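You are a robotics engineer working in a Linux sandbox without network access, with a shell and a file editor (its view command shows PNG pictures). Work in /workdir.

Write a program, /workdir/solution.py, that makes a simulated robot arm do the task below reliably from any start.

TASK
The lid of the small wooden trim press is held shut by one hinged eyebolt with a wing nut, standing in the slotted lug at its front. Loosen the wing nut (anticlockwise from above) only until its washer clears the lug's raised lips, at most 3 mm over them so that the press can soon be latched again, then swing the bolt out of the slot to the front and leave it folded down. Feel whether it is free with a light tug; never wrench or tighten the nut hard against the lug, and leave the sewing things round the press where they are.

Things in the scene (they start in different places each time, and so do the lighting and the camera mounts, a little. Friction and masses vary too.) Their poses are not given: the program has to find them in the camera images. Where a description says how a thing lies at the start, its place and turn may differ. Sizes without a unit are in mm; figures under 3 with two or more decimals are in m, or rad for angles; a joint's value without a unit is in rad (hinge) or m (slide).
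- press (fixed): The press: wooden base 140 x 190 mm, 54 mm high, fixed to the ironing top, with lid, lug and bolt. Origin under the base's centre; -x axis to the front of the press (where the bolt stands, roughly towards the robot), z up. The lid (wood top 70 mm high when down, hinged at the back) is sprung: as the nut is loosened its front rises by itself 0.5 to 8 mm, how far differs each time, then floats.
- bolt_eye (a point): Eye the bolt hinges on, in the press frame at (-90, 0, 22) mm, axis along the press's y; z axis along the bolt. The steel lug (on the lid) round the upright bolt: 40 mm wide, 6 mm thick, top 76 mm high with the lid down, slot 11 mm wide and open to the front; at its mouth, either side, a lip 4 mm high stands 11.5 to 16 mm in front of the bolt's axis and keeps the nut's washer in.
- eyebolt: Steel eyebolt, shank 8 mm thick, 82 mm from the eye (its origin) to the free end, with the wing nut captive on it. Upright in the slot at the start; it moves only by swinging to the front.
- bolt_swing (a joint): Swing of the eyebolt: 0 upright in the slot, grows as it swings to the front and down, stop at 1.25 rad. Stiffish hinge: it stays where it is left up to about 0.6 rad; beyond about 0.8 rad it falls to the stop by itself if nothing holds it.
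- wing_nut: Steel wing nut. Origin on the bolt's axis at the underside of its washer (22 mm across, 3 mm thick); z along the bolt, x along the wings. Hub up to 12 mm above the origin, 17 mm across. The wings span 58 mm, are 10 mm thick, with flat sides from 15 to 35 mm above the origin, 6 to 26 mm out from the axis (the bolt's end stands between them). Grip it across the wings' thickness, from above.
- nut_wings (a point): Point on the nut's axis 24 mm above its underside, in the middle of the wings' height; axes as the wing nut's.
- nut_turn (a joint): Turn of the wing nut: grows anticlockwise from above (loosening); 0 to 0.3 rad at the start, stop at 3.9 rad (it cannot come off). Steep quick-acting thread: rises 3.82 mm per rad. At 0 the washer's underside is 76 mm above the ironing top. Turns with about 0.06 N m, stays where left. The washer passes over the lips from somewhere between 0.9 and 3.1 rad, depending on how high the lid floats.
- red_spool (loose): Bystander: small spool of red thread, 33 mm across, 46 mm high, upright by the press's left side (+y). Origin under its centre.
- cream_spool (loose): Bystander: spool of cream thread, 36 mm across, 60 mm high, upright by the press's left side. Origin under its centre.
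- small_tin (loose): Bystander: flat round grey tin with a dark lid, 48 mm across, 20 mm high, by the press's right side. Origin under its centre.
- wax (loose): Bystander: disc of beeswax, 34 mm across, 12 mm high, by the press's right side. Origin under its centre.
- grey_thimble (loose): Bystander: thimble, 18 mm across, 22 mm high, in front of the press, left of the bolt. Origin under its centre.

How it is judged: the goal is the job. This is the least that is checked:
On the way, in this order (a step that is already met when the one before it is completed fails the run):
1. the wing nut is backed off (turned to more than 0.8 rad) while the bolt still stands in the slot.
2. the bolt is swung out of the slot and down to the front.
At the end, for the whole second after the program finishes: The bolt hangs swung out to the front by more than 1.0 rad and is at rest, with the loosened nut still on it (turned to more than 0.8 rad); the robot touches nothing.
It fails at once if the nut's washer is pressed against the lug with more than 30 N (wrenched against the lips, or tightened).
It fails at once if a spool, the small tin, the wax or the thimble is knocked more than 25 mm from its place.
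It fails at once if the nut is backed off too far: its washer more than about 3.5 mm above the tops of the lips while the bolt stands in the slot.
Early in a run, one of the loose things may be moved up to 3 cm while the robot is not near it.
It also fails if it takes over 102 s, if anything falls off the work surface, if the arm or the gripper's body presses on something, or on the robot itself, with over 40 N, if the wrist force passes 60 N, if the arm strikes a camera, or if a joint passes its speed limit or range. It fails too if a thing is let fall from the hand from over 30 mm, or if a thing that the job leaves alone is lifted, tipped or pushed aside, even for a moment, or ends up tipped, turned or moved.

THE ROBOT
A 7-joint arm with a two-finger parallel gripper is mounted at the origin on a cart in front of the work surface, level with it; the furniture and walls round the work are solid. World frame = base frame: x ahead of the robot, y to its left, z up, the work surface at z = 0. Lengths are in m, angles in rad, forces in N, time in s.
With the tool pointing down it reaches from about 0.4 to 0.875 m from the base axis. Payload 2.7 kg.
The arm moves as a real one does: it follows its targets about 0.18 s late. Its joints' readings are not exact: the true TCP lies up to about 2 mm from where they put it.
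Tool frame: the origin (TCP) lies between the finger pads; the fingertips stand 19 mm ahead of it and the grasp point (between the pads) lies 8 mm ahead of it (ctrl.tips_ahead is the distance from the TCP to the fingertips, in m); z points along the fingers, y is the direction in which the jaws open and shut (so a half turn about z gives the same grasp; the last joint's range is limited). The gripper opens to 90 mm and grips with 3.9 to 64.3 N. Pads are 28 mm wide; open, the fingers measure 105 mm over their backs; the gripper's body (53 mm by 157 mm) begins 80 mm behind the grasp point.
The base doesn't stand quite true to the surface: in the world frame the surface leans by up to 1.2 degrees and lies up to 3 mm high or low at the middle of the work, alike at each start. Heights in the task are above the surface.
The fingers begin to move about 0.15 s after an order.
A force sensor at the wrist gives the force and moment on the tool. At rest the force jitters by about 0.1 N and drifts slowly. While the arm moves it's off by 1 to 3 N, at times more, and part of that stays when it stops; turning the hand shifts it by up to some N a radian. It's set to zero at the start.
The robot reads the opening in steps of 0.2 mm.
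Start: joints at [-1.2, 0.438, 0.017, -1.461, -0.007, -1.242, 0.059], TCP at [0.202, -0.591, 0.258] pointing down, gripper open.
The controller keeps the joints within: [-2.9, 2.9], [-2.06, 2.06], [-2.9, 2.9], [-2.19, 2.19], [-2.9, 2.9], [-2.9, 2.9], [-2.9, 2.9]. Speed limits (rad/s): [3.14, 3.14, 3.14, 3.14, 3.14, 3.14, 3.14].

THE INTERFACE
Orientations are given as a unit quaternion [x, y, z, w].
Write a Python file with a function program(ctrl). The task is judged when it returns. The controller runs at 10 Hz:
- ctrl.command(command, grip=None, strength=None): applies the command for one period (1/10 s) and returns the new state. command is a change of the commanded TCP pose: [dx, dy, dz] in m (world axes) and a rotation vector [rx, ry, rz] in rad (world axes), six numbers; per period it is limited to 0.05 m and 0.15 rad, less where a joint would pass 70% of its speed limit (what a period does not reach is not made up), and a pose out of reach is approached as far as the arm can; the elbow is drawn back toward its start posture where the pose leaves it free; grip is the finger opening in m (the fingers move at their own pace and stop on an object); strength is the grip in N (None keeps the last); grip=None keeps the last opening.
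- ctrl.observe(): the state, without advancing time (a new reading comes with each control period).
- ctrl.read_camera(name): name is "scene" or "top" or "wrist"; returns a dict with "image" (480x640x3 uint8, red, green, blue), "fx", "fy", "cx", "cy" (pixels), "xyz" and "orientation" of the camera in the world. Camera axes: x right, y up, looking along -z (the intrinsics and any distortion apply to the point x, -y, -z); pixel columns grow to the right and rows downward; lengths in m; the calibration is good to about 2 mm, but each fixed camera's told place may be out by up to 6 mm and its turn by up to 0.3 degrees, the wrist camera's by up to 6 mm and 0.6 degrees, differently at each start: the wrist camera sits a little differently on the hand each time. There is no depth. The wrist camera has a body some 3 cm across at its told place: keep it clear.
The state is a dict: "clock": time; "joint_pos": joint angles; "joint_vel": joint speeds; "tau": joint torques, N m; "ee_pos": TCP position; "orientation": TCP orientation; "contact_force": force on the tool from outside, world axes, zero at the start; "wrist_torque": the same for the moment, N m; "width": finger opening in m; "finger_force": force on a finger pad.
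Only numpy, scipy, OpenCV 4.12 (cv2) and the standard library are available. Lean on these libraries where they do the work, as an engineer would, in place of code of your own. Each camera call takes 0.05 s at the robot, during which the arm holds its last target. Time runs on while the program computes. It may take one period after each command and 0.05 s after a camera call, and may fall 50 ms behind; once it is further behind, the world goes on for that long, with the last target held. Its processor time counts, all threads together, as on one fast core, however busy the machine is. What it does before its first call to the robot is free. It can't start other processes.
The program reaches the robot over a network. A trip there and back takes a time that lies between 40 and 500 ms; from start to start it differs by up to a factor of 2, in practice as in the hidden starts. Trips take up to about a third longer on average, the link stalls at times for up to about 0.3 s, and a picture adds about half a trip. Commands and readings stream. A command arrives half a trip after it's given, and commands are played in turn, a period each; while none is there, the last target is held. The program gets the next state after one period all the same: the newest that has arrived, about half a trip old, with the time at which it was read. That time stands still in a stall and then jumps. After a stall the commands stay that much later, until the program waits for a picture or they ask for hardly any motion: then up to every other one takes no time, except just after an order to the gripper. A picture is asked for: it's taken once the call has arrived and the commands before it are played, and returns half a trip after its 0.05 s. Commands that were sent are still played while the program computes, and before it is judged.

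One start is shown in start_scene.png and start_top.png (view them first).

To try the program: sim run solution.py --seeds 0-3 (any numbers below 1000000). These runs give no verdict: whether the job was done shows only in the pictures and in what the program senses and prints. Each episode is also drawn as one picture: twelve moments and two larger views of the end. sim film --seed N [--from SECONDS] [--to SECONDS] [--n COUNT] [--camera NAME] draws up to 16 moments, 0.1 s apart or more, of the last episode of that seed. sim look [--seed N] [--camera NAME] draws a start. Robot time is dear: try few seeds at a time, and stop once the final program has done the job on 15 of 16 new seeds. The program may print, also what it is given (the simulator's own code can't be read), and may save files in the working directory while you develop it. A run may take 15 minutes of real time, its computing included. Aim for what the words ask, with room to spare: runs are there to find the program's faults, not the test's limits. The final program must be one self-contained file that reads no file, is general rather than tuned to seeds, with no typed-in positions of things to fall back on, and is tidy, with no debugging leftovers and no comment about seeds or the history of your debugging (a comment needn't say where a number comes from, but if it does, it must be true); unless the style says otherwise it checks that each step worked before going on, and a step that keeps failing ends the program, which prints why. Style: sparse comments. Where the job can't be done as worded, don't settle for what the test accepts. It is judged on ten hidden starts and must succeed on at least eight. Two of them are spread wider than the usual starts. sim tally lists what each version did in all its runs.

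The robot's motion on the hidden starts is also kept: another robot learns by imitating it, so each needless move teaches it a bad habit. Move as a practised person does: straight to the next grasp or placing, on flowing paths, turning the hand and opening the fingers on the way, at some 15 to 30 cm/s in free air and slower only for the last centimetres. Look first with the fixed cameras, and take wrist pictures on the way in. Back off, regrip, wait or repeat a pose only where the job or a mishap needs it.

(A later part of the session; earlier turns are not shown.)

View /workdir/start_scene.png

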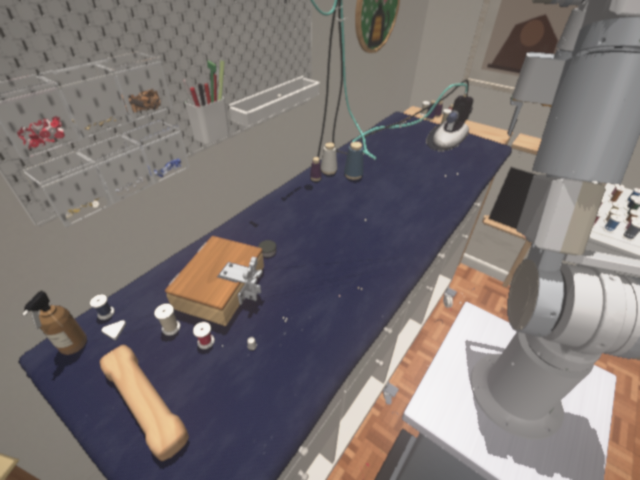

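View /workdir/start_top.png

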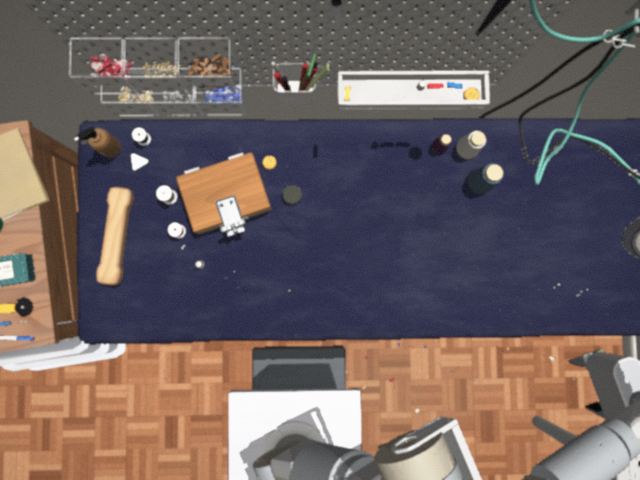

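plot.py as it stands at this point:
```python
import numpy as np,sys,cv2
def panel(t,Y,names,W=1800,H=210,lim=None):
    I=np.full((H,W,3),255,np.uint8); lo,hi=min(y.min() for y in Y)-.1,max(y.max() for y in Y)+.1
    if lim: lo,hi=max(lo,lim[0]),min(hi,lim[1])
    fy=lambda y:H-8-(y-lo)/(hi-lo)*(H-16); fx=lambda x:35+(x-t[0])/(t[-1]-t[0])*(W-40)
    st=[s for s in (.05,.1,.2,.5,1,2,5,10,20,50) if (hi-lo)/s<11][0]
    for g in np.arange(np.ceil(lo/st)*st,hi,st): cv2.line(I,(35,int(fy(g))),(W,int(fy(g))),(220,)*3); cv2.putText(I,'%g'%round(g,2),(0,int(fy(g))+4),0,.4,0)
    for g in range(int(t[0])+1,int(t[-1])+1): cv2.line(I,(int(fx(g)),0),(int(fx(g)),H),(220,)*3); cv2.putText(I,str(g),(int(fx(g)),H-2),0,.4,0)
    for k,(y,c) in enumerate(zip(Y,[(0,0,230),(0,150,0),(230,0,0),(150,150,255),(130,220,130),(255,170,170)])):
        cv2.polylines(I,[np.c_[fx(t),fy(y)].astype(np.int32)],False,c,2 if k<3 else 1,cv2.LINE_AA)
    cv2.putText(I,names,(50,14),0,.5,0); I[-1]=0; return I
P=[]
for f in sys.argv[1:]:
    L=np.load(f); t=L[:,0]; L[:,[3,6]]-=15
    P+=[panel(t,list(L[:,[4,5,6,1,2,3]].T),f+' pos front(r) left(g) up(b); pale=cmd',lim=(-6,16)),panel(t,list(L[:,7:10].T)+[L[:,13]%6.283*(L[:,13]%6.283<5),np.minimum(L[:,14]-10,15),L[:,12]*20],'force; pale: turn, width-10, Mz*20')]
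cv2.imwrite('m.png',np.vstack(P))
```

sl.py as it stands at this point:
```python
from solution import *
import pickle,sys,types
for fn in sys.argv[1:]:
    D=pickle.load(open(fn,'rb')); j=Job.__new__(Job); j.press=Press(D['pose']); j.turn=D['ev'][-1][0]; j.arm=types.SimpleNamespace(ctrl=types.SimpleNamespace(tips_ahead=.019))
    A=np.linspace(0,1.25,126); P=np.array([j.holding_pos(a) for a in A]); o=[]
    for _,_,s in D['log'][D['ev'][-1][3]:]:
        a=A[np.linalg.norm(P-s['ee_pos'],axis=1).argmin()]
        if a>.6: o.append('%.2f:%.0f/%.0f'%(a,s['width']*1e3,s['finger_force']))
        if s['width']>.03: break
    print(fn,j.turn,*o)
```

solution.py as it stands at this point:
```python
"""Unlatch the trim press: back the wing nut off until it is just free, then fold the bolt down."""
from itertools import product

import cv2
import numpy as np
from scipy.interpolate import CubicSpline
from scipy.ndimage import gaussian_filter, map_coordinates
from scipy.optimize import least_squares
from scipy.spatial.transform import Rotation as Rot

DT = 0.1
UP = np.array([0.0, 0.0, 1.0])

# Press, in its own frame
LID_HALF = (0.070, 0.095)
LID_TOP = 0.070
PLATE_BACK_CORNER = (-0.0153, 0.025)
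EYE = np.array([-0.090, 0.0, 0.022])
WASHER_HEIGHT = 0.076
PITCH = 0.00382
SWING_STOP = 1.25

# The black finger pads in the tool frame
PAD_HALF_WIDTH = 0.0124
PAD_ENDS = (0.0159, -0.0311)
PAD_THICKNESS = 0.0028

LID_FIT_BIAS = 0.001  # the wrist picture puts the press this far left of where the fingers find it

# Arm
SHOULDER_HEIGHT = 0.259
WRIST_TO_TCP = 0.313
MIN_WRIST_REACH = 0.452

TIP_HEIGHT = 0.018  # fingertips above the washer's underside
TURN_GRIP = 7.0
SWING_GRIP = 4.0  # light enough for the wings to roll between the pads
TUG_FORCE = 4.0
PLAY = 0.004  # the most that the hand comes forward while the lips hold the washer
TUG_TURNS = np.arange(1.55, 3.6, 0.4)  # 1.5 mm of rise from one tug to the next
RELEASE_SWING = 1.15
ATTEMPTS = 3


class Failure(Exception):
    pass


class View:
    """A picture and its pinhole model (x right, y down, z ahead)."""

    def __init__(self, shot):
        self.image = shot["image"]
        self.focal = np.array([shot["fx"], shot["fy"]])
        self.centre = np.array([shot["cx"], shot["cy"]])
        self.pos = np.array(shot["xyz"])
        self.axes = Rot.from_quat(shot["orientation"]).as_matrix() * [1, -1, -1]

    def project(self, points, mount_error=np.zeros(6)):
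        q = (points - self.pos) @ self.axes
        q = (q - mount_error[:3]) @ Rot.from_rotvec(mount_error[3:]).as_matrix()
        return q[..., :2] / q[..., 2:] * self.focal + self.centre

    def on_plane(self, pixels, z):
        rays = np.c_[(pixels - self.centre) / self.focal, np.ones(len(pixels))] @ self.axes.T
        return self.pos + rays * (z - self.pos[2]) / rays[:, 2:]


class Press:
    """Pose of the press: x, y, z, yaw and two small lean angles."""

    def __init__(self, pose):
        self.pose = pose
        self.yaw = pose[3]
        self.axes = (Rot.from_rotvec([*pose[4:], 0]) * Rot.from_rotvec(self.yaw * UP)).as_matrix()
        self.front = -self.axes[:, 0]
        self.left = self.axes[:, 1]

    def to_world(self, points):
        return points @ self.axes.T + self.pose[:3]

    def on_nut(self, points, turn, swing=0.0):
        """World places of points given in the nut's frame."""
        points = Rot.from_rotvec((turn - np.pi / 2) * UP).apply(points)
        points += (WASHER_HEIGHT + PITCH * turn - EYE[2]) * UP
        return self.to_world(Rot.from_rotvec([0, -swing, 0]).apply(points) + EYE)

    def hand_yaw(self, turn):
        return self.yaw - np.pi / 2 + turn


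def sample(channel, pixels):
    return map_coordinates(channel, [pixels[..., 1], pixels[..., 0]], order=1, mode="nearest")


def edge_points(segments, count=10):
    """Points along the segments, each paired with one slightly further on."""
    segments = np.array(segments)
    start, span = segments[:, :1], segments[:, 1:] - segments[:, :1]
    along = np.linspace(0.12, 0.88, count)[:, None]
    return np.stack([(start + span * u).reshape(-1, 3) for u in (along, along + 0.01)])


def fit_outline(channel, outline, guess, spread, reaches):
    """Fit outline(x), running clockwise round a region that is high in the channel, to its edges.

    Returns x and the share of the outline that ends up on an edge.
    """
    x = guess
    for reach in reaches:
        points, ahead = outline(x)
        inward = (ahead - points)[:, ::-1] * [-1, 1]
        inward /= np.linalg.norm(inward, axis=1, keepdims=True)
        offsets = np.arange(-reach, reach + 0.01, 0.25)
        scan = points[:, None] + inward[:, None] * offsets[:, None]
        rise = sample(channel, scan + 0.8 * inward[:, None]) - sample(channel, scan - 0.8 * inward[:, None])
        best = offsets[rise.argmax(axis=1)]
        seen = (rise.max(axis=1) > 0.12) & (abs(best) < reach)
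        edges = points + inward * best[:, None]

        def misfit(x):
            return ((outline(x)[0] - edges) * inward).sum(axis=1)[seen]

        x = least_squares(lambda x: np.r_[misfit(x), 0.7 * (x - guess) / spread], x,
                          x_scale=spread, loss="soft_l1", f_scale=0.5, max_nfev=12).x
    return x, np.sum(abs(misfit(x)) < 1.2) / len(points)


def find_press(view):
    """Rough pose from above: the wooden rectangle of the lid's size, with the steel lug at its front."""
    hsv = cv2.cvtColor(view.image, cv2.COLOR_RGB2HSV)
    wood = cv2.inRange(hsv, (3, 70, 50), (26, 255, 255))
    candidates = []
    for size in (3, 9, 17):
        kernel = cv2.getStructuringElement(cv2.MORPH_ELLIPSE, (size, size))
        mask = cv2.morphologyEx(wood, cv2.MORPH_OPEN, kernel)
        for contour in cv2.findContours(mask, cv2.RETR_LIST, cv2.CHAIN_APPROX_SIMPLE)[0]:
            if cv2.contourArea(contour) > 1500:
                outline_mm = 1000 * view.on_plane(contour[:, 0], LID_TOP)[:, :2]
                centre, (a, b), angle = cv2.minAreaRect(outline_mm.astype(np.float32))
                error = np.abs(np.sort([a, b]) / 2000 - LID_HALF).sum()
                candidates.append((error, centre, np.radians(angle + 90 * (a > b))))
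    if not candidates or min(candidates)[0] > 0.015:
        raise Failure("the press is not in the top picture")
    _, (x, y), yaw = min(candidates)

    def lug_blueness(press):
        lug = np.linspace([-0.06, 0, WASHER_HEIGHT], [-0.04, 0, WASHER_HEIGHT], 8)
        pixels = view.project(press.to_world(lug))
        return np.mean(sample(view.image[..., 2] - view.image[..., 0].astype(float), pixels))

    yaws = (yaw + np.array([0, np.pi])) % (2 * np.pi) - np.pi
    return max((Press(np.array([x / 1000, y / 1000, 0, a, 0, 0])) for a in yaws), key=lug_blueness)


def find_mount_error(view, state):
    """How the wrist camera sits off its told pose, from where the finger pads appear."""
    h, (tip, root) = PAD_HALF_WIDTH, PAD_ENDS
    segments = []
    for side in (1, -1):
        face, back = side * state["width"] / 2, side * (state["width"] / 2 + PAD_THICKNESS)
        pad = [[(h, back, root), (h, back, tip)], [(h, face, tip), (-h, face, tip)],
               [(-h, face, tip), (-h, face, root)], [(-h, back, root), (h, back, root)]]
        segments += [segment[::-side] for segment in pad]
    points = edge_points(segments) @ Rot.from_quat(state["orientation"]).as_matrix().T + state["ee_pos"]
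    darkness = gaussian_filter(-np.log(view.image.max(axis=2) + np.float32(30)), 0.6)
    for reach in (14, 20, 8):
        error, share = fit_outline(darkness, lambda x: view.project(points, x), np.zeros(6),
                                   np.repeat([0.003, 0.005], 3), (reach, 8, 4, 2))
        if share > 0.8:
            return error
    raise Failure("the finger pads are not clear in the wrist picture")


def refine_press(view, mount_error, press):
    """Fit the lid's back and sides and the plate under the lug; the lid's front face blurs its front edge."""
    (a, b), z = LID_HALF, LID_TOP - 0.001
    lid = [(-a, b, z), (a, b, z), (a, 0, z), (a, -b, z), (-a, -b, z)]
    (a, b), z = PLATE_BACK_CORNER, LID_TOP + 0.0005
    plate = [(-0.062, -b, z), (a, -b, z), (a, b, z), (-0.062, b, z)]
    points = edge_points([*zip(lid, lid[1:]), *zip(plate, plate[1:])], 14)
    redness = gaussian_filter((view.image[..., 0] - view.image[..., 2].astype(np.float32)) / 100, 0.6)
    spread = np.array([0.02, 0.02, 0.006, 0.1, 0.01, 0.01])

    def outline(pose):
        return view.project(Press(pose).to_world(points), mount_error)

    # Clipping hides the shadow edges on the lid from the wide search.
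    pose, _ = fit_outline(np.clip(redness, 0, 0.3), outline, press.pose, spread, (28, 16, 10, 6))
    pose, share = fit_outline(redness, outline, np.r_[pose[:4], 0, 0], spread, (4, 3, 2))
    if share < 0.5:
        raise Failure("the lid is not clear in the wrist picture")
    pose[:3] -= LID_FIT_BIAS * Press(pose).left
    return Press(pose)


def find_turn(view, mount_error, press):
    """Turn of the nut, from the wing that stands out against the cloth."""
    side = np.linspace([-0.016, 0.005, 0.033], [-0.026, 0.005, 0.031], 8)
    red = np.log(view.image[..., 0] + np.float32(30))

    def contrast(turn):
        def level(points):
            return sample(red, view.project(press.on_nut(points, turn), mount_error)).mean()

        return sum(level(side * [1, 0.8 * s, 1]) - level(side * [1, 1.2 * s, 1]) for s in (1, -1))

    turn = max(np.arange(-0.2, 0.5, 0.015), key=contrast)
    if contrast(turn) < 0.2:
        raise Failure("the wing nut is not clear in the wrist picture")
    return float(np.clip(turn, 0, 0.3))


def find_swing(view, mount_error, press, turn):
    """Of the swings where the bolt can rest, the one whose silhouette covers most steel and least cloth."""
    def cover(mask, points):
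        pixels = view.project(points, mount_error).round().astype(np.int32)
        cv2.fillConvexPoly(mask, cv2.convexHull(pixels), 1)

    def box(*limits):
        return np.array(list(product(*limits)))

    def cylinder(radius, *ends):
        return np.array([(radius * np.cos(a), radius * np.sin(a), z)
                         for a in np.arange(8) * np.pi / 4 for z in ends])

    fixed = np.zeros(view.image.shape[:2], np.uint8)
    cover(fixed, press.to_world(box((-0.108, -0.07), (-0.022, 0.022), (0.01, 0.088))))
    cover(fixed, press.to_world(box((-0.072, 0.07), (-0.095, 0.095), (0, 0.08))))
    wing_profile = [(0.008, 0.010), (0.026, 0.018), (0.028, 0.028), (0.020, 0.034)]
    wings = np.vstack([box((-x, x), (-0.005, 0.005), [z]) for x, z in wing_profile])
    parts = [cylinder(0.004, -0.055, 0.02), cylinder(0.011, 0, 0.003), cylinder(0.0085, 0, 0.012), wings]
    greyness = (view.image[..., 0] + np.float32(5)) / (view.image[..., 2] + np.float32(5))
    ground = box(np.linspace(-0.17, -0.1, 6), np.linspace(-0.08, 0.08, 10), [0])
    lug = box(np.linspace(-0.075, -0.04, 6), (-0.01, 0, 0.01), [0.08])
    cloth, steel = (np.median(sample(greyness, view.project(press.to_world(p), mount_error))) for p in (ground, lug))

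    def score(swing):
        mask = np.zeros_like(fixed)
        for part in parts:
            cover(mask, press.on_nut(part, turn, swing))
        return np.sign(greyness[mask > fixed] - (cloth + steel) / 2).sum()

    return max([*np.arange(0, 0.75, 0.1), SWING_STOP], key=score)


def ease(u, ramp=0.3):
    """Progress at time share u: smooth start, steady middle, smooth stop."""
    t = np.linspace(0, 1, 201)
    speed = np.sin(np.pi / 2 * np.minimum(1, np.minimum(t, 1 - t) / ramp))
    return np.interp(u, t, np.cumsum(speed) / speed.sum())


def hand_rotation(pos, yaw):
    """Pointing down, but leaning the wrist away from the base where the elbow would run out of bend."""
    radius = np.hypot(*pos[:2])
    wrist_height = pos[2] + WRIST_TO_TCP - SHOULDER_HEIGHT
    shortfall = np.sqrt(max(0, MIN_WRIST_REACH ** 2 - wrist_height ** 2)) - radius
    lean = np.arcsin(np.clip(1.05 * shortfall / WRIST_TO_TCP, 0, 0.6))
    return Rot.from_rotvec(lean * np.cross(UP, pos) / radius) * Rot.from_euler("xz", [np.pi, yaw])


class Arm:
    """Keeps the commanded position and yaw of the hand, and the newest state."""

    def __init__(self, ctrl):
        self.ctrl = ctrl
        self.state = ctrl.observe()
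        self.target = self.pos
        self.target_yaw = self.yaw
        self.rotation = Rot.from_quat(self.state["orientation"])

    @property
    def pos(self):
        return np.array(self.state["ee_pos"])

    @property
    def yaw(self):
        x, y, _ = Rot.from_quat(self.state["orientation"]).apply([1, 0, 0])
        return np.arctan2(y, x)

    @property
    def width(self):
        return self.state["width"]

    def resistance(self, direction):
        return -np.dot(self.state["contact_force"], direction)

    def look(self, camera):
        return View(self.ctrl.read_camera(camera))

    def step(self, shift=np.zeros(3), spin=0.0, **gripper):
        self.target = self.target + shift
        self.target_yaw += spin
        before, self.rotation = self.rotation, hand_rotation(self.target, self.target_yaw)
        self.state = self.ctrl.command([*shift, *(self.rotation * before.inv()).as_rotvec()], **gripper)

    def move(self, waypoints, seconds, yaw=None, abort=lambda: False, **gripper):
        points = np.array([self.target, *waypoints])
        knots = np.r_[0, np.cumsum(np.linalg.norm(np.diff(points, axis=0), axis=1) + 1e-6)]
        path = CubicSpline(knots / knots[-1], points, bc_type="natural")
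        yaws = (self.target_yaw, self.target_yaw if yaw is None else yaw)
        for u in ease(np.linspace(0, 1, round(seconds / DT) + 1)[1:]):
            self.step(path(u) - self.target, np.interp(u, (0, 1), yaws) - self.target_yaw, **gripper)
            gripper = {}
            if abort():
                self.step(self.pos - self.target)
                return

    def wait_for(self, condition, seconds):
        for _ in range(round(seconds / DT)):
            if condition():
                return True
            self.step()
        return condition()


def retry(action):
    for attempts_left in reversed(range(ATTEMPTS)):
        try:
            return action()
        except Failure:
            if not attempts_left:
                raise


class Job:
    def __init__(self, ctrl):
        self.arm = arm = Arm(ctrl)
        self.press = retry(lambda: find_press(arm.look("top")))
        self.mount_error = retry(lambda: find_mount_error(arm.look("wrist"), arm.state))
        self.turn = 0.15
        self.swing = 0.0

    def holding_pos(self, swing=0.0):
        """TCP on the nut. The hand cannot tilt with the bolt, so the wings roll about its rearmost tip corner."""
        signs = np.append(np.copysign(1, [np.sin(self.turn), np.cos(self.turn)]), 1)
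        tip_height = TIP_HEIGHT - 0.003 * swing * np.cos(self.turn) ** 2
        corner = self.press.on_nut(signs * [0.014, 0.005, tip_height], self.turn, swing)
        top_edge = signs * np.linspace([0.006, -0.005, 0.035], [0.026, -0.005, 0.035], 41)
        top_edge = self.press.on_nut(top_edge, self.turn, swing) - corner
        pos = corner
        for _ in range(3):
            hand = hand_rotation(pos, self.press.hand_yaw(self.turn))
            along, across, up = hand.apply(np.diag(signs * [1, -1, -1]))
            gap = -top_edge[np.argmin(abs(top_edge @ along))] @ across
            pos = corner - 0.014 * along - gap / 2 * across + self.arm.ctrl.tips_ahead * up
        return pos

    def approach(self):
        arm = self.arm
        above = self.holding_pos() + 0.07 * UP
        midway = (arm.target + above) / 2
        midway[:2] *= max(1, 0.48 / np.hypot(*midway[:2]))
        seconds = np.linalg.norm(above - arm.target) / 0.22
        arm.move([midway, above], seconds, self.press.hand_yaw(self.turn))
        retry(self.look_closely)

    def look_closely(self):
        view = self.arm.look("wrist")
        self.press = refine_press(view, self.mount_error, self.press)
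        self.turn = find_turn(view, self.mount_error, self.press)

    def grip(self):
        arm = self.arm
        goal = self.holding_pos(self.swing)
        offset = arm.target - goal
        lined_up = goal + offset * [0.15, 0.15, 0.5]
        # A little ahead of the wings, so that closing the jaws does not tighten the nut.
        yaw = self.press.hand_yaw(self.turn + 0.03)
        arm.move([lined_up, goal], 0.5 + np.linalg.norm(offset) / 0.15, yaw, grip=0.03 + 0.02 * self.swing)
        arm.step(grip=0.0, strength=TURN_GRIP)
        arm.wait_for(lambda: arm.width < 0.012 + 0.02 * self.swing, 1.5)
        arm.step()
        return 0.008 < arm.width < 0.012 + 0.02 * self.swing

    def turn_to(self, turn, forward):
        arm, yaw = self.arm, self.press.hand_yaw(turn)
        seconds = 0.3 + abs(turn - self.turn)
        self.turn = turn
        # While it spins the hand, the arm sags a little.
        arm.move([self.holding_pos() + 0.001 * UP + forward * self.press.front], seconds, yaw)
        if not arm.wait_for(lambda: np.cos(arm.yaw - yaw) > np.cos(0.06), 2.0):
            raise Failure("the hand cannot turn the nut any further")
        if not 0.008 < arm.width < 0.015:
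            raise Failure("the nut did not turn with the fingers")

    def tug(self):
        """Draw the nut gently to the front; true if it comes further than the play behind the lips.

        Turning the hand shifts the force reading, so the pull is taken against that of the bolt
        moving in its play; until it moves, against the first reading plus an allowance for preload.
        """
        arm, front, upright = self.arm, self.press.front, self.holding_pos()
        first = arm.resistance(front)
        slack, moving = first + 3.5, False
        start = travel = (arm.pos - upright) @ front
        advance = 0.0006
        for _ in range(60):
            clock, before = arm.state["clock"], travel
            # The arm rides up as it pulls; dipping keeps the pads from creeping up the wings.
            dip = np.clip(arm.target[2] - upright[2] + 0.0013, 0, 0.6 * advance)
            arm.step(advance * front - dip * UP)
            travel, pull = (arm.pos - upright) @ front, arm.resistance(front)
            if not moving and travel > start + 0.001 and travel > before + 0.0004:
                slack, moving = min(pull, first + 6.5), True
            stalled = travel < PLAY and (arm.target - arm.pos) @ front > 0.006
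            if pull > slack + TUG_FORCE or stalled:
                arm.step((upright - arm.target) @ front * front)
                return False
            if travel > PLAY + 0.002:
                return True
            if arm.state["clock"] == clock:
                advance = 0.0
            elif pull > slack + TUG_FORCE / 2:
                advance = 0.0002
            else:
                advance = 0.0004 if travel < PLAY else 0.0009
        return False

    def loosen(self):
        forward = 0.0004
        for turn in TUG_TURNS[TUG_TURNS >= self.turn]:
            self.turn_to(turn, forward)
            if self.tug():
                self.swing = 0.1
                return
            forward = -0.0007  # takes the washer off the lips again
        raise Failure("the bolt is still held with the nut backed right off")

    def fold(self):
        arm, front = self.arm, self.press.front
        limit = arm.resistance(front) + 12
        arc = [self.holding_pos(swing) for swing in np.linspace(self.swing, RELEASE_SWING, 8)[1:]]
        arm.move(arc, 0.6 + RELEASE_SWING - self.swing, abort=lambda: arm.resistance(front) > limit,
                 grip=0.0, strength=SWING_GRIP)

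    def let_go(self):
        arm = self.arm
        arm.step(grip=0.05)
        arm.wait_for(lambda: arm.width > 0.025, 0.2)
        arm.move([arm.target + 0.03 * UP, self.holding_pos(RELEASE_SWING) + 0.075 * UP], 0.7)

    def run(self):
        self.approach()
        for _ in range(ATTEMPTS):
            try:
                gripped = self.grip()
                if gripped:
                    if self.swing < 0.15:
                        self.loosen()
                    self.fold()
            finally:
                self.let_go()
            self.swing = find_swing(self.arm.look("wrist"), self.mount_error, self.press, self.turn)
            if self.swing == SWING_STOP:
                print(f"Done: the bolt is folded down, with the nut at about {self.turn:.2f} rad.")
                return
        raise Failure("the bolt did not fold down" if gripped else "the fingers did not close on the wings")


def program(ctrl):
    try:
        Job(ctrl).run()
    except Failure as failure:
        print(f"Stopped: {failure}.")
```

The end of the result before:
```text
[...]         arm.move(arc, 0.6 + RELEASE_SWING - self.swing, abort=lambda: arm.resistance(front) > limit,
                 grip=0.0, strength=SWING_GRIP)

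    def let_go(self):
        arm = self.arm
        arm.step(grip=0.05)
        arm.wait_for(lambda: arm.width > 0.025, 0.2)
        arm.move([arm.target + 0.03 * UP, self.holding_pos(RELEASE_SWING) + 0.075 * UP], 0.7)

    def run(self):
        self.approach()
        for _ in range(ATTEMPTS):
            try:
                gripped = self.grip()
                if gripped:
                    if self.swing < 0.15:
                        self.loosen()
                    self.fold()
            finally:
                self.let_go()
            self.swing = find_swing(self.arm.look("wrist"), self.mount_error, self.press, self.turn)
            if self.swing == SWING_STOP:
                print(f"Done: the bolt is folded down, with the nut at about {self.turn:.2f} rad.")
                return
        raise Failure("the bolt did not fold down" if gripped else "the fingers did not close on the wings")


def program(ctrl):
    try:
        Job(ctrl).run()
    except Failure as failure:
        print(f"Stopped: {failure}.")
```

```bash
cd /workdir; python3 - <<'E'
s=open('solution.py').read()
def R(a,b):
    global s
    assert s.count(a)==1,a
    s=s.replace(a,b)
R("        advance = 0.0006\n","        advance = 0.0003\n")
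R("advance = 0.0002\n","advance = 0.00015\n")
R("advance = 0.0004 if travel < PLAY else 0.0009","advance = np.interp(travel, (PLAY / 2, PLAY), (0.00025, 0.0009))")
open('solution.py','w').write(s)
E
rm r/*; cat solution.py dbg.py > t.py; sim run t.py --seeds 1,200,201 | grep -v 'drawn\|printed'; python3 an.py r/*.pkl; python3 plot.py r/*.npy
```

View /workdir/m.png

```text
seed 1: ran (12.32 s)
  peaks (forces smoothed over 0.04 s; joint_speed as a share of its limit): {'wrist_N': 14.61, 'joint_speed': 0.31}
    1.00 0.93 0.93 swing 1.25 Done: the bolt is folded down, with the nut at about 1.55 rad.
    x4391 bolt [0.466 0.003 0.101] yaw 0.56 t0 0.25 [(1.55, True)] q7 -0.59 1.01 q4 -2.14
seed 200: ran (18.87 s)
  peaks (forces smoothed over 0.04 s; joint_speed as a share of its limit): {'wrist_N': 15.01, 'joint_speed': 0.33}
    1.00 0.89 0.91 swing 1.25 Done: the bolt is folded down, with the nut at about 2.75 rad.
    x1710 bolt [0.41  0.112 0.104] yaw -0.38 t0 0.13 [(1.55, False), (1.95, False), (2.35, False), (2.75, True)] q7 -0.47 2.18 q4 -2.14
seed 201: ran (17.03 s)
  peaks (forces smoothed over 0.04 s; joint_speed as a share of its limit): {'wrist_N': 15.01, 'joint_speed': 0.31}
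    1.00 0.72 0.93 swing 1.25 Done: the bolt is folded down, with the nut at about 1.95 rad.
    x2370 bolt [0.554 0.008 0.1  ] yaw -0.04 t0 0.06 [(1.55, False), (1.95, True)] q7 -0.26 1.64 q4 -2.03
3 run
r/x1710.pkl rise 8.2 over -1.7 turn 2.75 seen 2.65 | held dF 9.3 x 0.8; held dF 8.1 x 0.8; held dF 7.8 x 1.5; free dF 3.2 x 6.7; peak pull 11.2
r/x2370.pkl rise 2.8 over 0.7 turn 1.95 seen 1.35 | held dF 10.9 x 2.1; free dF 4.0 x 6.5; peak pull 10.9
r/x4391.pkl rise 1.6 over 0.3 turn 1.55 seen 1.55 | free dF 3.8 x 7.0; peak pull 4.8
```

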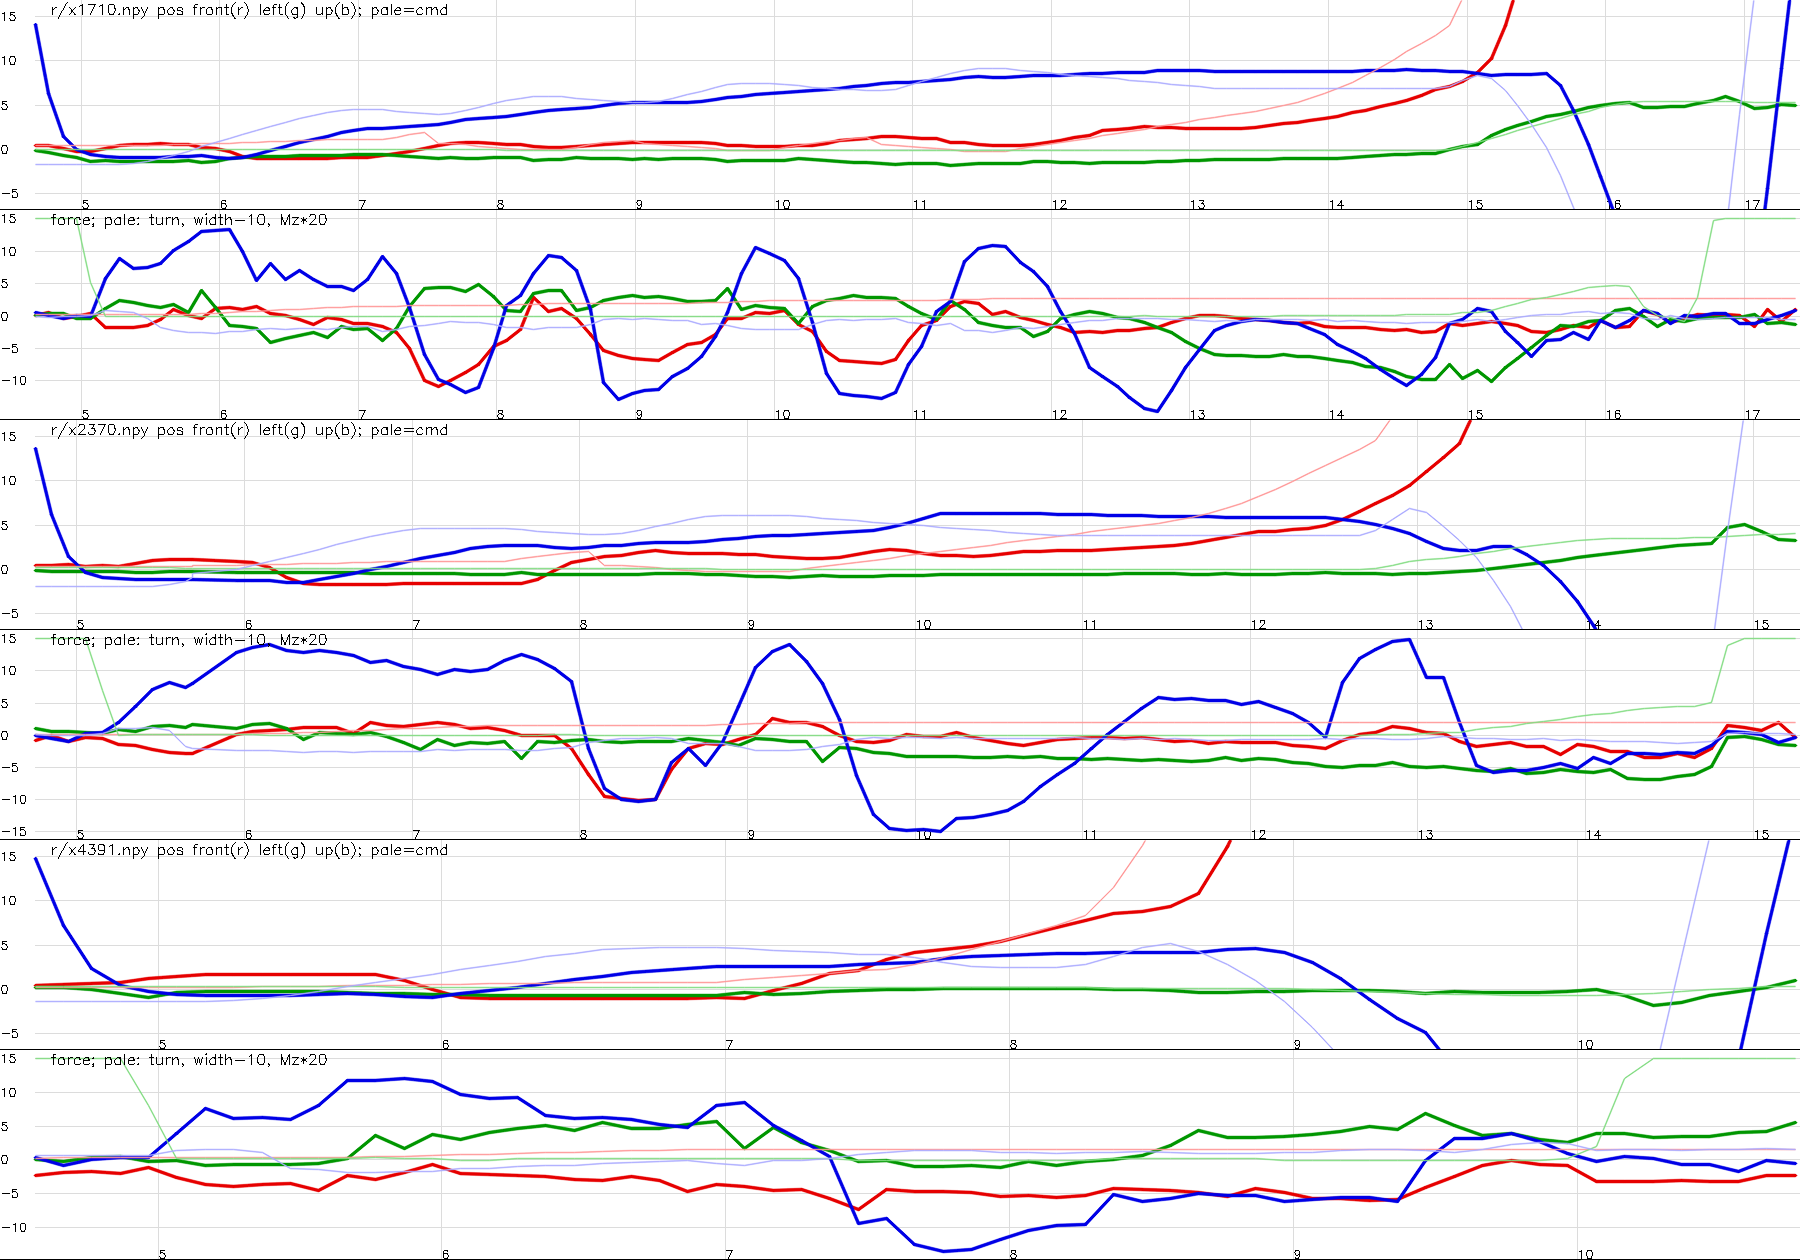

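```bash
cd /workdir; python3 - <<'E'
s=open('solution.py').read()
def R(a,b):
    global s
    assert s.count(a)==1,a
    s=s.replace(a,b)
R("            stalled = travel < PLAY and (arm.target - arm.pos) @ front > 0.006\n","            asked = (arm.target - upright) @ front\n            stalled = travel < PLAY and asked - travel > 0.007\n")
R("np.interp(travel, (PLAY / 2, PLAY), (0.00025, 0.0009))","np.interp(asked, (PLAY / 2, PLAY), (0.0003, 0.0008))")
open('solution.py','w').write(s)
E
rm r/*; cat solution.py dbg.py > t.py; sim run t.py --seeds 200,201 | grep -v 'drawn\|printed'; python3 an.py r/*.pkl; python3 -c "
import pickle,glob
for f in glob.glob('r/*.pkl'):
    D=pickle.load(open(f,'rb'));e=D['ev'][-1];L=D['L'][e[2]:e[3]];print(len(L),'max lag in play',(L[:,1]-L[:,4])[L[:,4]<4.3].max())"
```

```text
seed 200: ran (17.77 s)
  peaks (forces smoothed over 0.04 s; joint_speed as a share of its limit): {'wrist_N': 15.5, 'joint_speed': 0.33}
    1.00 0.89 0.91 swing 1.25 Done: the bolt is folded down, with the nut at about 2.75 rad.
    x1710 bolt [0.41  0.112 0.104] yaw -0.38 t0 0.13 [(1.55, False), (1.95, False), (2.35, False), (2.75, True)] q7 -0.46 2.18 q4 -2.14
seed 201: ran (19.33 s)
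  peaks (forces smoothed over 0.04 s; joint_speed as a share of its limit): {'wrist_N': 16.34, 'joint_speed': 0.31}
    1.00 0.72 0.93 swing 1.25 Done: the bolt is folded down, with the nut at about 2.35 rad.
    x2370 bolt [0.554 0.008 0.1  ] yaw -0.04 t0 0.06 [(1.55, False), (1.95, False), (2.35, True)] q7 -0.66 1.64 q4 -2.04
2 run
r/x1710.pkl rise 8.3 over -1.8 turn 2.75 seen 2.65 | held dF 9.4 x 0.7; held dF 8.3 x 0.8; held dF 8.6 x 1.3; free dF 4.0 x 6.4; peak pull 11.6
r/x2370.pkl rise 2.9 over 2.1 turn 2.35 seen 2.30 | held dF 11.1 x 2.1; held dF 3.5 x 6.6; free dF 3.9 x 7.2; peak pull 11.8
24 max lag in play 6.521197697681478
23 max lag in play 3.934053499297119
```

```bash
cd /workdir; python3 - <<'E'
s=open('solution.py').read()
def R(a,b):
    global s
    assert s.count(a)==1,a
    s=s.replace(a,b)
R("            stalled = travel < PLAY and asked - travel > 0.007\n","")
R(" or stalled:",":")
R("""            # The arm rides up as it pulls; dipping keeps the pads from creeping up the wings.
            dip = np.clip(arm.target[2] - upright[2] + 0.0013, 0, 0.6 * advance)
            arm.step(advance * front - dip * UP)
""","            arm.step(advance * front)\n")
R("            asked = (arm.target - upright) @ front\n","")
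R('''            if arm.state["clock"] == clock:''','''            asked = (arm.target - upright) @ front
            if arm.state["clock"] == clock or asked > travel + 0.008:''')
R("0.0008))\n        return False",'0.0008))\n        raise Failure("the tug showed neither movement nor resistance")')
R("0.003 * swing","0.004 * swing")
open('solution.py','w').write(s)
E
rm r/*; cat solution.py dbg.py > t.py; sim run t.py --seeds 200,201,114 | grep -v 'drawn\|printed'; python3 an.py r/*.pkl; python3 sl.py r/*.pkl; python3 -c "
import pickle,glob
for f in glob.glob('r/*.pkl'):
    D=pickle.load(open(f,'rb'));e=D['ev'][-1];L=D['L'][e[2]:e[3]];print(len(L),'max lag in play',(L[:,1]-L[:,4])[L[:,4]<4.3].max())"
```

```text
seed 200: ran (18.07 s)
  peaks (forces smoothed over 0.04 s; joint_speed as a share of its limit): {'wrist_N': 16.19, 'joint_speed': 0.33}
    1.00 0.89 0.91 swing 1.25 Done: the bolt is folded down, with the nut at about 2.75 rad.
    x1710 bolt [0.41  0.112 0.104] yaw -0.38 t0 0.13 [(1.55, False), (1.95, False), (2.35, False), (2.75, True)] q7 -0.46 2.18 q4 -2.14
seed 201: ran (16.22 s)
  peaks (forces smoothed over 0.04 s; joint_speed as a share of its limit): {'wrist_N': 15.65, 'joint_speed': 0.31}
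    1.00 0.72 0.93 swing 1.25 Done: the bolt is folded down, with the nut at about 1.95 rad.
    x2370 bolt [0.554 0.008 0.1  ] yaw -0.04 t0 0.06 [(1.55, False), (1.95, True)] q7 -0.25 1.64 q4 -2.03
seed 114: ran (18.07 s)
  peaks (forces smoothed over 0.04 s; joint_speed as a share of its limit): {'wrist_N': 17.15, 'joint_speed': 0.33}
    1.00 0.85 0.88 swing 1.25 Done: the bolt is folded down, with the nut at about 2.75 rad.
    x1535 bolt [ 0.405 -0.213  0.099] yaw 0.15 t0 0.01 [(1.55, False), (1.95, False), (2.35, False), (2.75, True)] q7 -1.91 0.98 q4 -2.12
3 run
r/x1535.pkl rise 7.6 over -1.1 turn 2.75 seen 2.70 | held dF 8.3 x 1.4; held dF 8.3 x 2.0; held dF 8.5 x 1.9; free dF 3.9 x 6.5; peak pull 12.2
r/x1710.pkl rise 8.3 over -1.8 turn 2.75 seen 2.65 | held dF 9.5 x 0.9; held dF 8.4 x 0.9; held dF 7.5 x 1.5; free dF 2.9 x 6.7; peak pull 9.6
r/x2370.pkl rise 2.7 over 0.8 turn 1.95 seen 1.35 | held dF 11.1 x 2.2; free dF 4.4 x 7.0; peak pull 10.8
r/x1535.pkl 2.75 0.62:13/4 0.71:13/4 0.83:13/5 0.92:13/3 1.01:11/3 1.09:10/4 1.13:10/4 1.15:9/1 1.16:18/0 1.16:29/0 1.16:40/0
r/x1710.pkl 2.75 0.69:14/8 0.78:14/8 0.86:14/9 0.94:14/5 1.02:13/6 1.07:13/5 1.10:13/5 1.12:17/0 1.13:27/0 1.14:40/0
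r/x2370.pkl 1.95 0.64:12/4 0.72:13/4 0.79:13/4 0.87:13/4 0.95:14/4 1.01:14/3 1.06:14/3 1.08:14/3 1.09:15/2 1.11:24/0 1.11:35/0
26 max lag in play 6.359467594314281
20 max lag in play 0.560553587830188
22 max lag in play 2.275884307667315
```

```bash
cd /workdir; sim run solution.py --seeds 3000-3007 > f1.txt; grep -v 'drawn\|printed' f1.txt | sed 's/peaks.*limit)//'
```

```text
seed 3000: ran (16.62 s)
  : {'wrist_N': 15.41, 'joint_speed': 0.34}
    Done: the bolt is folded down, with the nut at about 2.35 rad.
seed 3001: ran (12.85 s)
  : {'wrist_N': 13.94, 'joint_speed': 0.33}
    Done: the bolt is folded down, with the nut at about 1.55 rad.
seed 3002: ran (14.93 s)
  : {'wrist_N': 16.8, 'joint_speed': 0.33}
    Done: the bolt is folded down, with the nut at about 1.95 rad.
seed 3003: ran (13.02 s)
  : {'wrist_N': 14.6, 'joint_speed': 0.32}
    Done: the bolt is folded down, with the nut at about 1.55 rad.
seed 3004: ran (14.87 s)
  : {'wrist_N': 16.35, 'joint_speed': 0.32}
    Done: the bolt is folded down, with the nut at about 1.95 rad.
seed 3005: ran (18.8 s)
  : {'wrist_N': 15.74, 'joint_speed': 0.33}
    Done: the bolt is folded down, with the nut at about 2.75 rad.
seed 3006: ran (12.87 s)
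  : {'wrist_N': 14.76, 'joint_speed': 0.31}
    Done: the bolt is folded down, with the nut at about 1.55 rad.
seed 3007: ran (22.26 s)
  : {'wrist_N': 14.56, 'joint_speed': 0.33}
    Done: the bolt is folded down, with the nut at about 3.15 rad.
8 run
```

```bash
cd /workdir; sim run solution.py --seeds 3008-3015 > f2.txt; grep -v 'drawn\|printed' f2.txt | sed 's/peaks.*limit)//'; python3 -c "
import re,cv2,numpy as np
F=re.findall(r'/workdir\S+png',open('f1.txt').read()+open('f2.txt').read()); I=[cv2.imread(f) for f in F]
g=lambda T,n:np.vstack([np.hstack(T[i:i+n]) for i in range(0,16,n)])
cv2.imwrite('m.png',g([i[675:1010,60:540] for i in I],4))
z=lambda a:cv2.resize(a,None,fx=1.6,fy=1.6,interpolation=cv2.INTER_CUBIC)
cv2.imwrite('m2.png',cv2.convertScaleAbs(g([np.hstack([z(i[70:200,50:200]),z(i[520:650,950:1100])]) for i in I],4),alpha=1.6))"; sim tally | tail -8
```

View /workdir/m.png

View /workdir/m2.png

```text
seed 3008: ran (13.82 s)
  : {'wrist_N': 13.65, 'joint_speed': 0.32}
    Done: the bolt is folded down, with the nut at about 1.55 rad.
seed 3009: ran (12.04 s)
  : {'wrist_N': 13.65, 'joint_speed': 0.3}
    Done: the bolt is folded down, with the nut at about 1.55 rad.
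seed 3010: ran (15.16 s)
  : {'wrist_N': 14.68, 'joint_speed': 0.31}
    Done: the bolt is folded down, with the nut at about 1.95 rad.
seed 3011: ran (17.47 s)
  : {'wrist_N': 13.41, 'joint_speed': 0.32}
    Done: the bolt is folded down, with the nut at about 2.35 rad.
seed 3012: ran (12.52 s)
  : {'wrist_N': 13.15, 'joint_speed': 0.33}
    Done: the bolt is folded down, with the nut at about 1.55 rad.
seed 3013: ran (14.81 s)
  : {'wrist_N': 14.47, 'joint_speed': 0.31}
    Done: the bolt is folded down, with the nut at about 1.95 rad.
seed 3014: ran (12.36 s)
  : {'wrist_N': 13.74, 'joint_speed': 0.32}
    Done: the bolt is folded down, with the nut at about 1.55 rad.
seed 3015: ran (14.16 s)
  : {'wrist_N': 14.84, 'joint_speed': 0.32}
    Done: the bolt is folded down, with the nut at about 1.95 rad.
8 run
version 8, tb.py: 1 runs, on seeds 116; peak wrist force 17 N, highest fall 0 mm, largest shift of a thing to be left alone 0 mm
version 9, ta.py: 1 runs, on seeds 107; peak wrist force 15 N, highest fall 0 mm, largest shift of a thing to be left alone 0 mm
version 10, t.py: 2 runs, on seeds 111,114; peak wrist force 17 N, highest fall 0 mm, largest shift of a thing to be left alone 0 mm
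version 11, t.py: 4 runs, on seeds 200-203; peak wrist force 16 N, highest fall 0 mm, largest shift of a thing to be left alone 0 mm
version 12, t.py: 3 runs, on seeds 1,200-201; peak wrist force 15 N, highest fall 0 mm, largest shift of a thing to be left alone 0 mm
version 13, t.py: 2 runs, on seeds 200-201; peak wrist force 16 N, highest fall 0 mm, largest shift of a thing to be left alone 0 mm
version 14, t.py: 3 runs, on seeds 114,200-201; peak wrist force 17 N, highest fall 0 mm, largest shift of a thing to be left alone 0 mm
version 15, solution.py as it stands: 16 runs, on seeds 3000-3015; peak wrist force 17 N, highest fall 0 mm, largest shift of a thing to be left alone 0 mm
```

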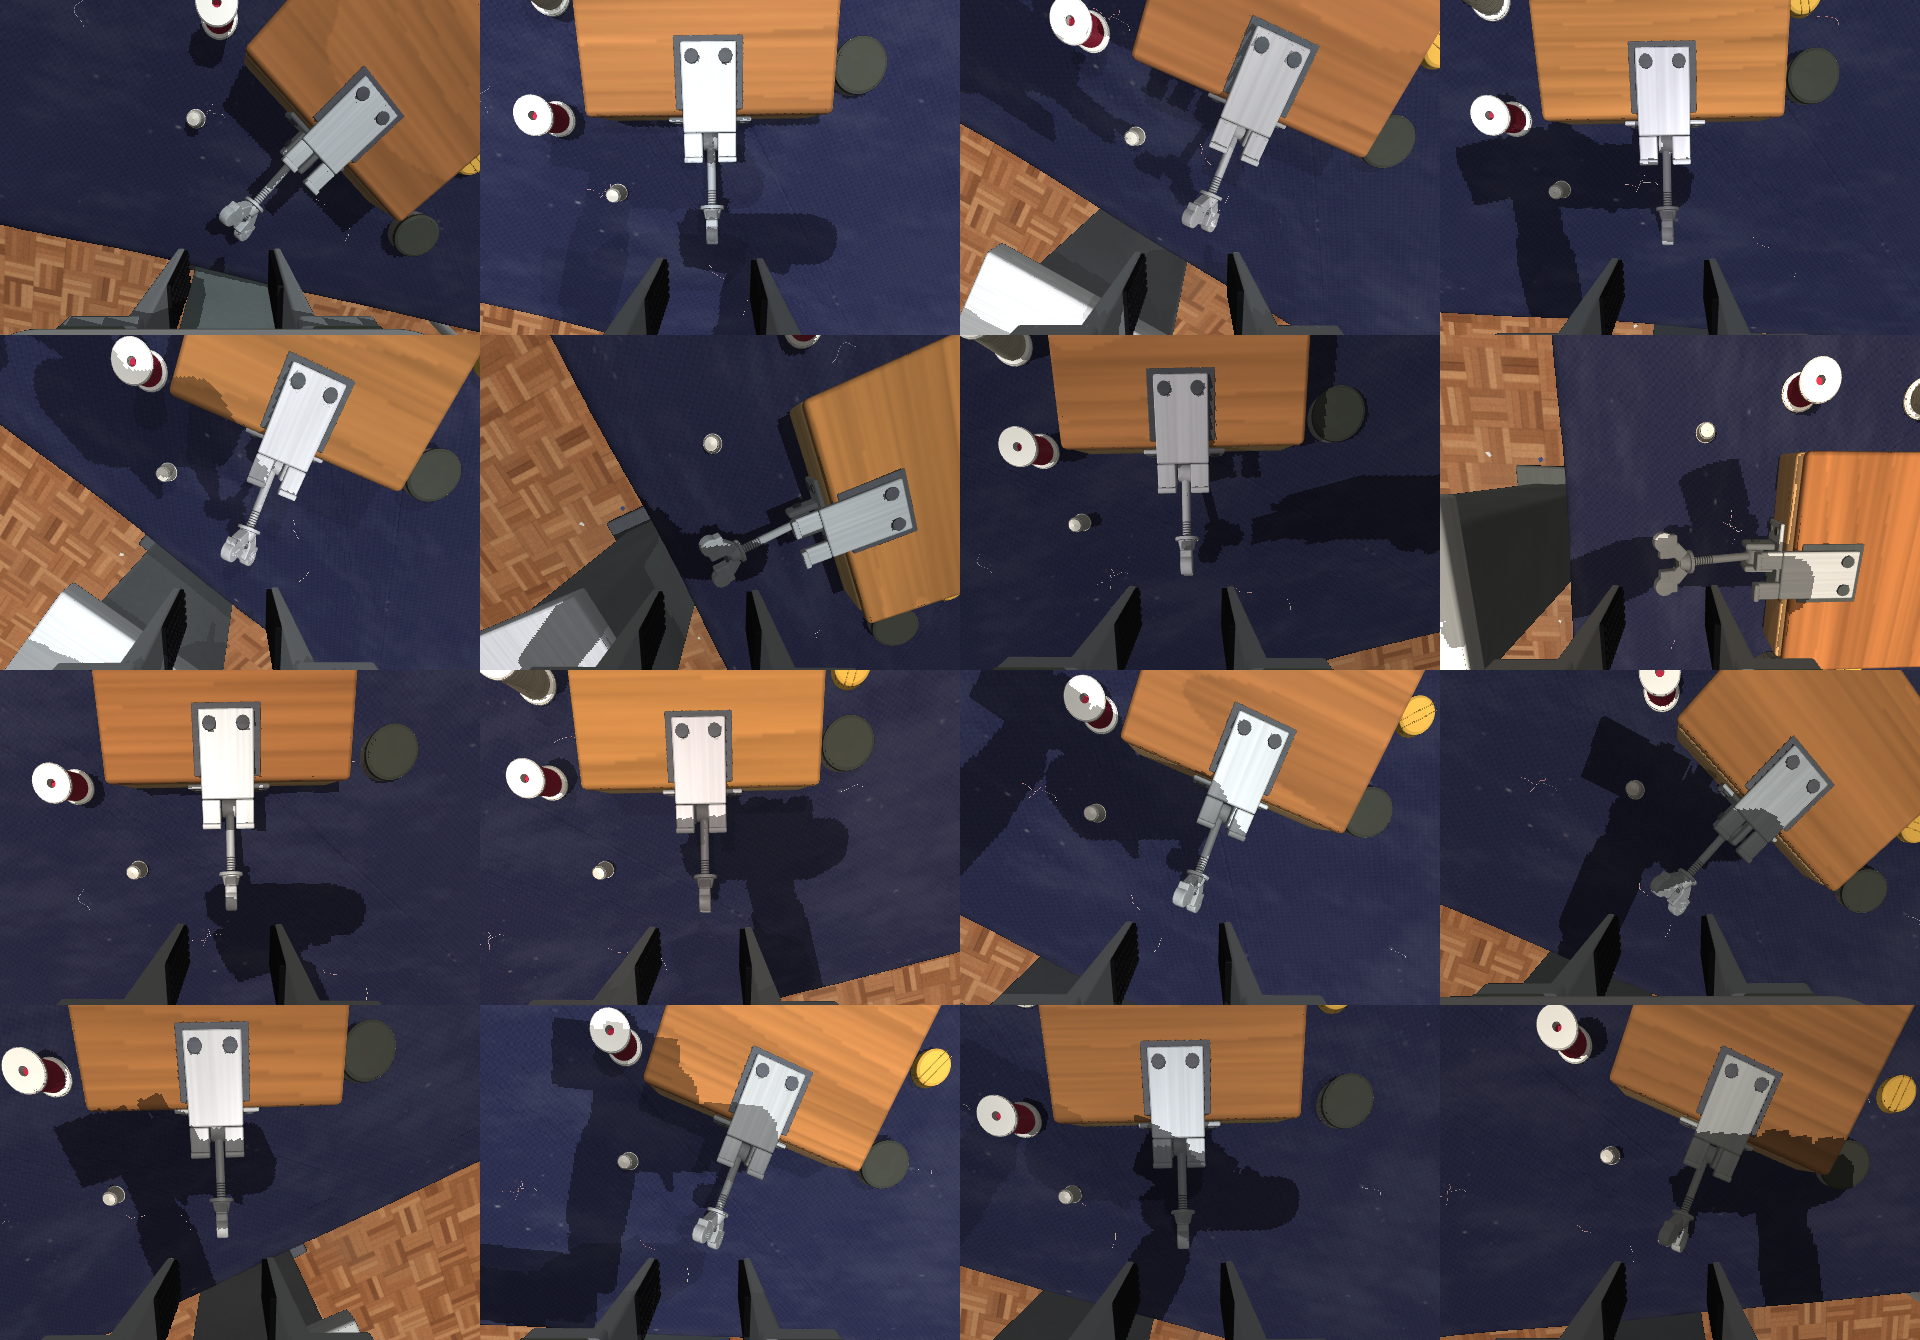

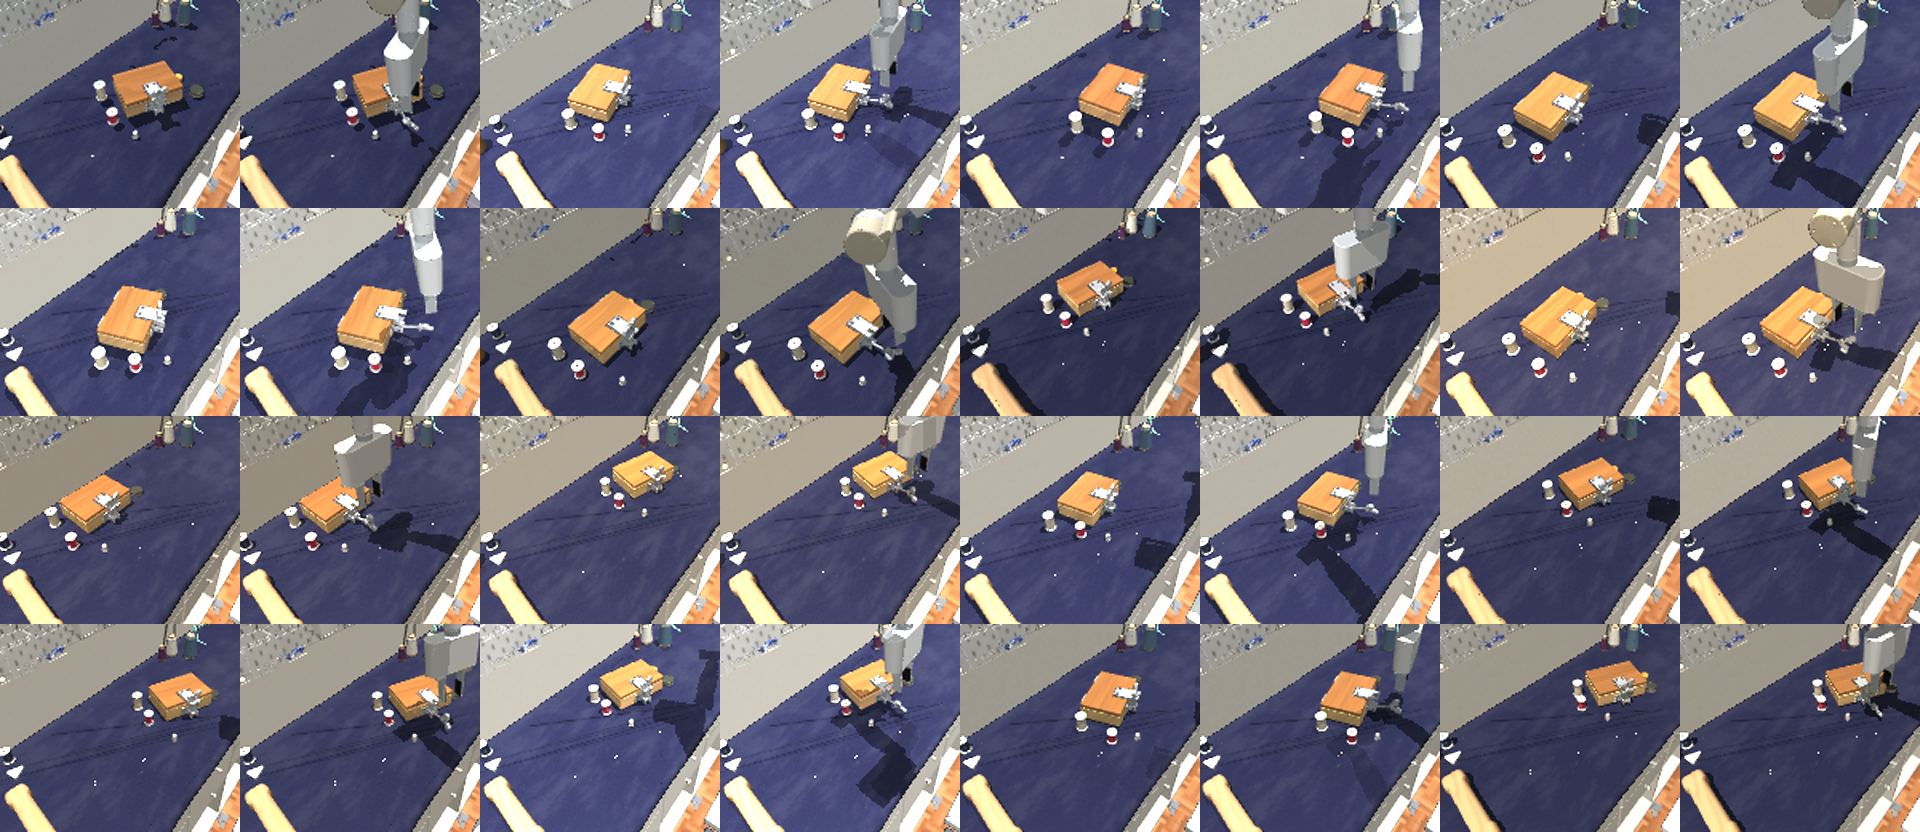

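```bash
cd /workdir; sim tally | head -9; mkdir -p dev; mv an.py arm.py ba.py dbg.py job.py k.py k2.py lib.py ov.py p0.py p1.py p2.py plot.py rob.py sl.py t.py ta.py tb.py tv.py vis.py f1.txt f2.txt o.txt looks.txt m.png m2.png f.png d r old dev/; ls; grep -n '#' solution.py
```

```text
versions 1-3: 10 runs
version 4, t.py: 4 runs, on seeds 0-3; peak wrist force 16 N, highest fall 0 mm, largest shift of a thing to be left alone 0 mm
version 5, t.py: 4 runs, on seeds 103,107,111,127; peak wrist force 15 N, highest fall 0 mm, largest shift of a thing to be left alone 0 mm
version 6, t.py: 6 runs, on seeds 100,113-114,116,118,124; peak wrist force 19 N, highest fall 0 mm, largest shift of a thing to be left alone 0 mm
version 7, ta.py: 1 runs, on seeds 107; peak wrist force 15 N, highest fall 0 mm, largest shift of a thing to be left alone 0 mm
version 8, tb.py: 1 runs, on seeds 116; peak wrist force 17 N, highest fall 0 mm, largest shift of a thing to be left alone 0 mm
version 9, ta.py: 1 runs, on seeds 107; peak wrist force 15 N, highest fall 0 mm, largest shift of a thing to be left alone 0 mm
version 10, t.py: 2 runs, on seeds 111,114; peak wrist force 17 N, highest fall 0 mm, largest shift of a thing to be left alone 0 mm
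version 11, t.py: 4 runs, on seeds 200-203; peak wrist force 16 N, highest fall 0 mm, largest shift of a thing to be left alone 0 mm
dev
pics
solution.py
start_scene.png
start_top.png
14:# Press, in its own frame
23:# The black finger pads in the tool frame
28:LID_FIT_BIAS = 0.001  # the wrist picture puts the press this far left of where the fingers find it
30:# Arm
35:TIP_HEIGHT = 0.018  # fingertips above the washer's underside
37:SWING_GRIP = 4.0  # light enough for the wings to roll between the pads
39:PLAY = 0.004  # the most that the hand comes forward while the lips hold the washer
40:TUG_TURNS = np.arange(1.55, 3.6, 0.4)  # 1.5 mm of rise from one tug to the next
188:    # Clipping hides the shadow edges on the lid from the wide search.
369:        # A little ahead of the wings, so that closing the jaws does not tighten the nut.
381:        # While it spins the hand, the arm sags a little.
426:            forward = -0.0007  # takes the washer off the lips again
```

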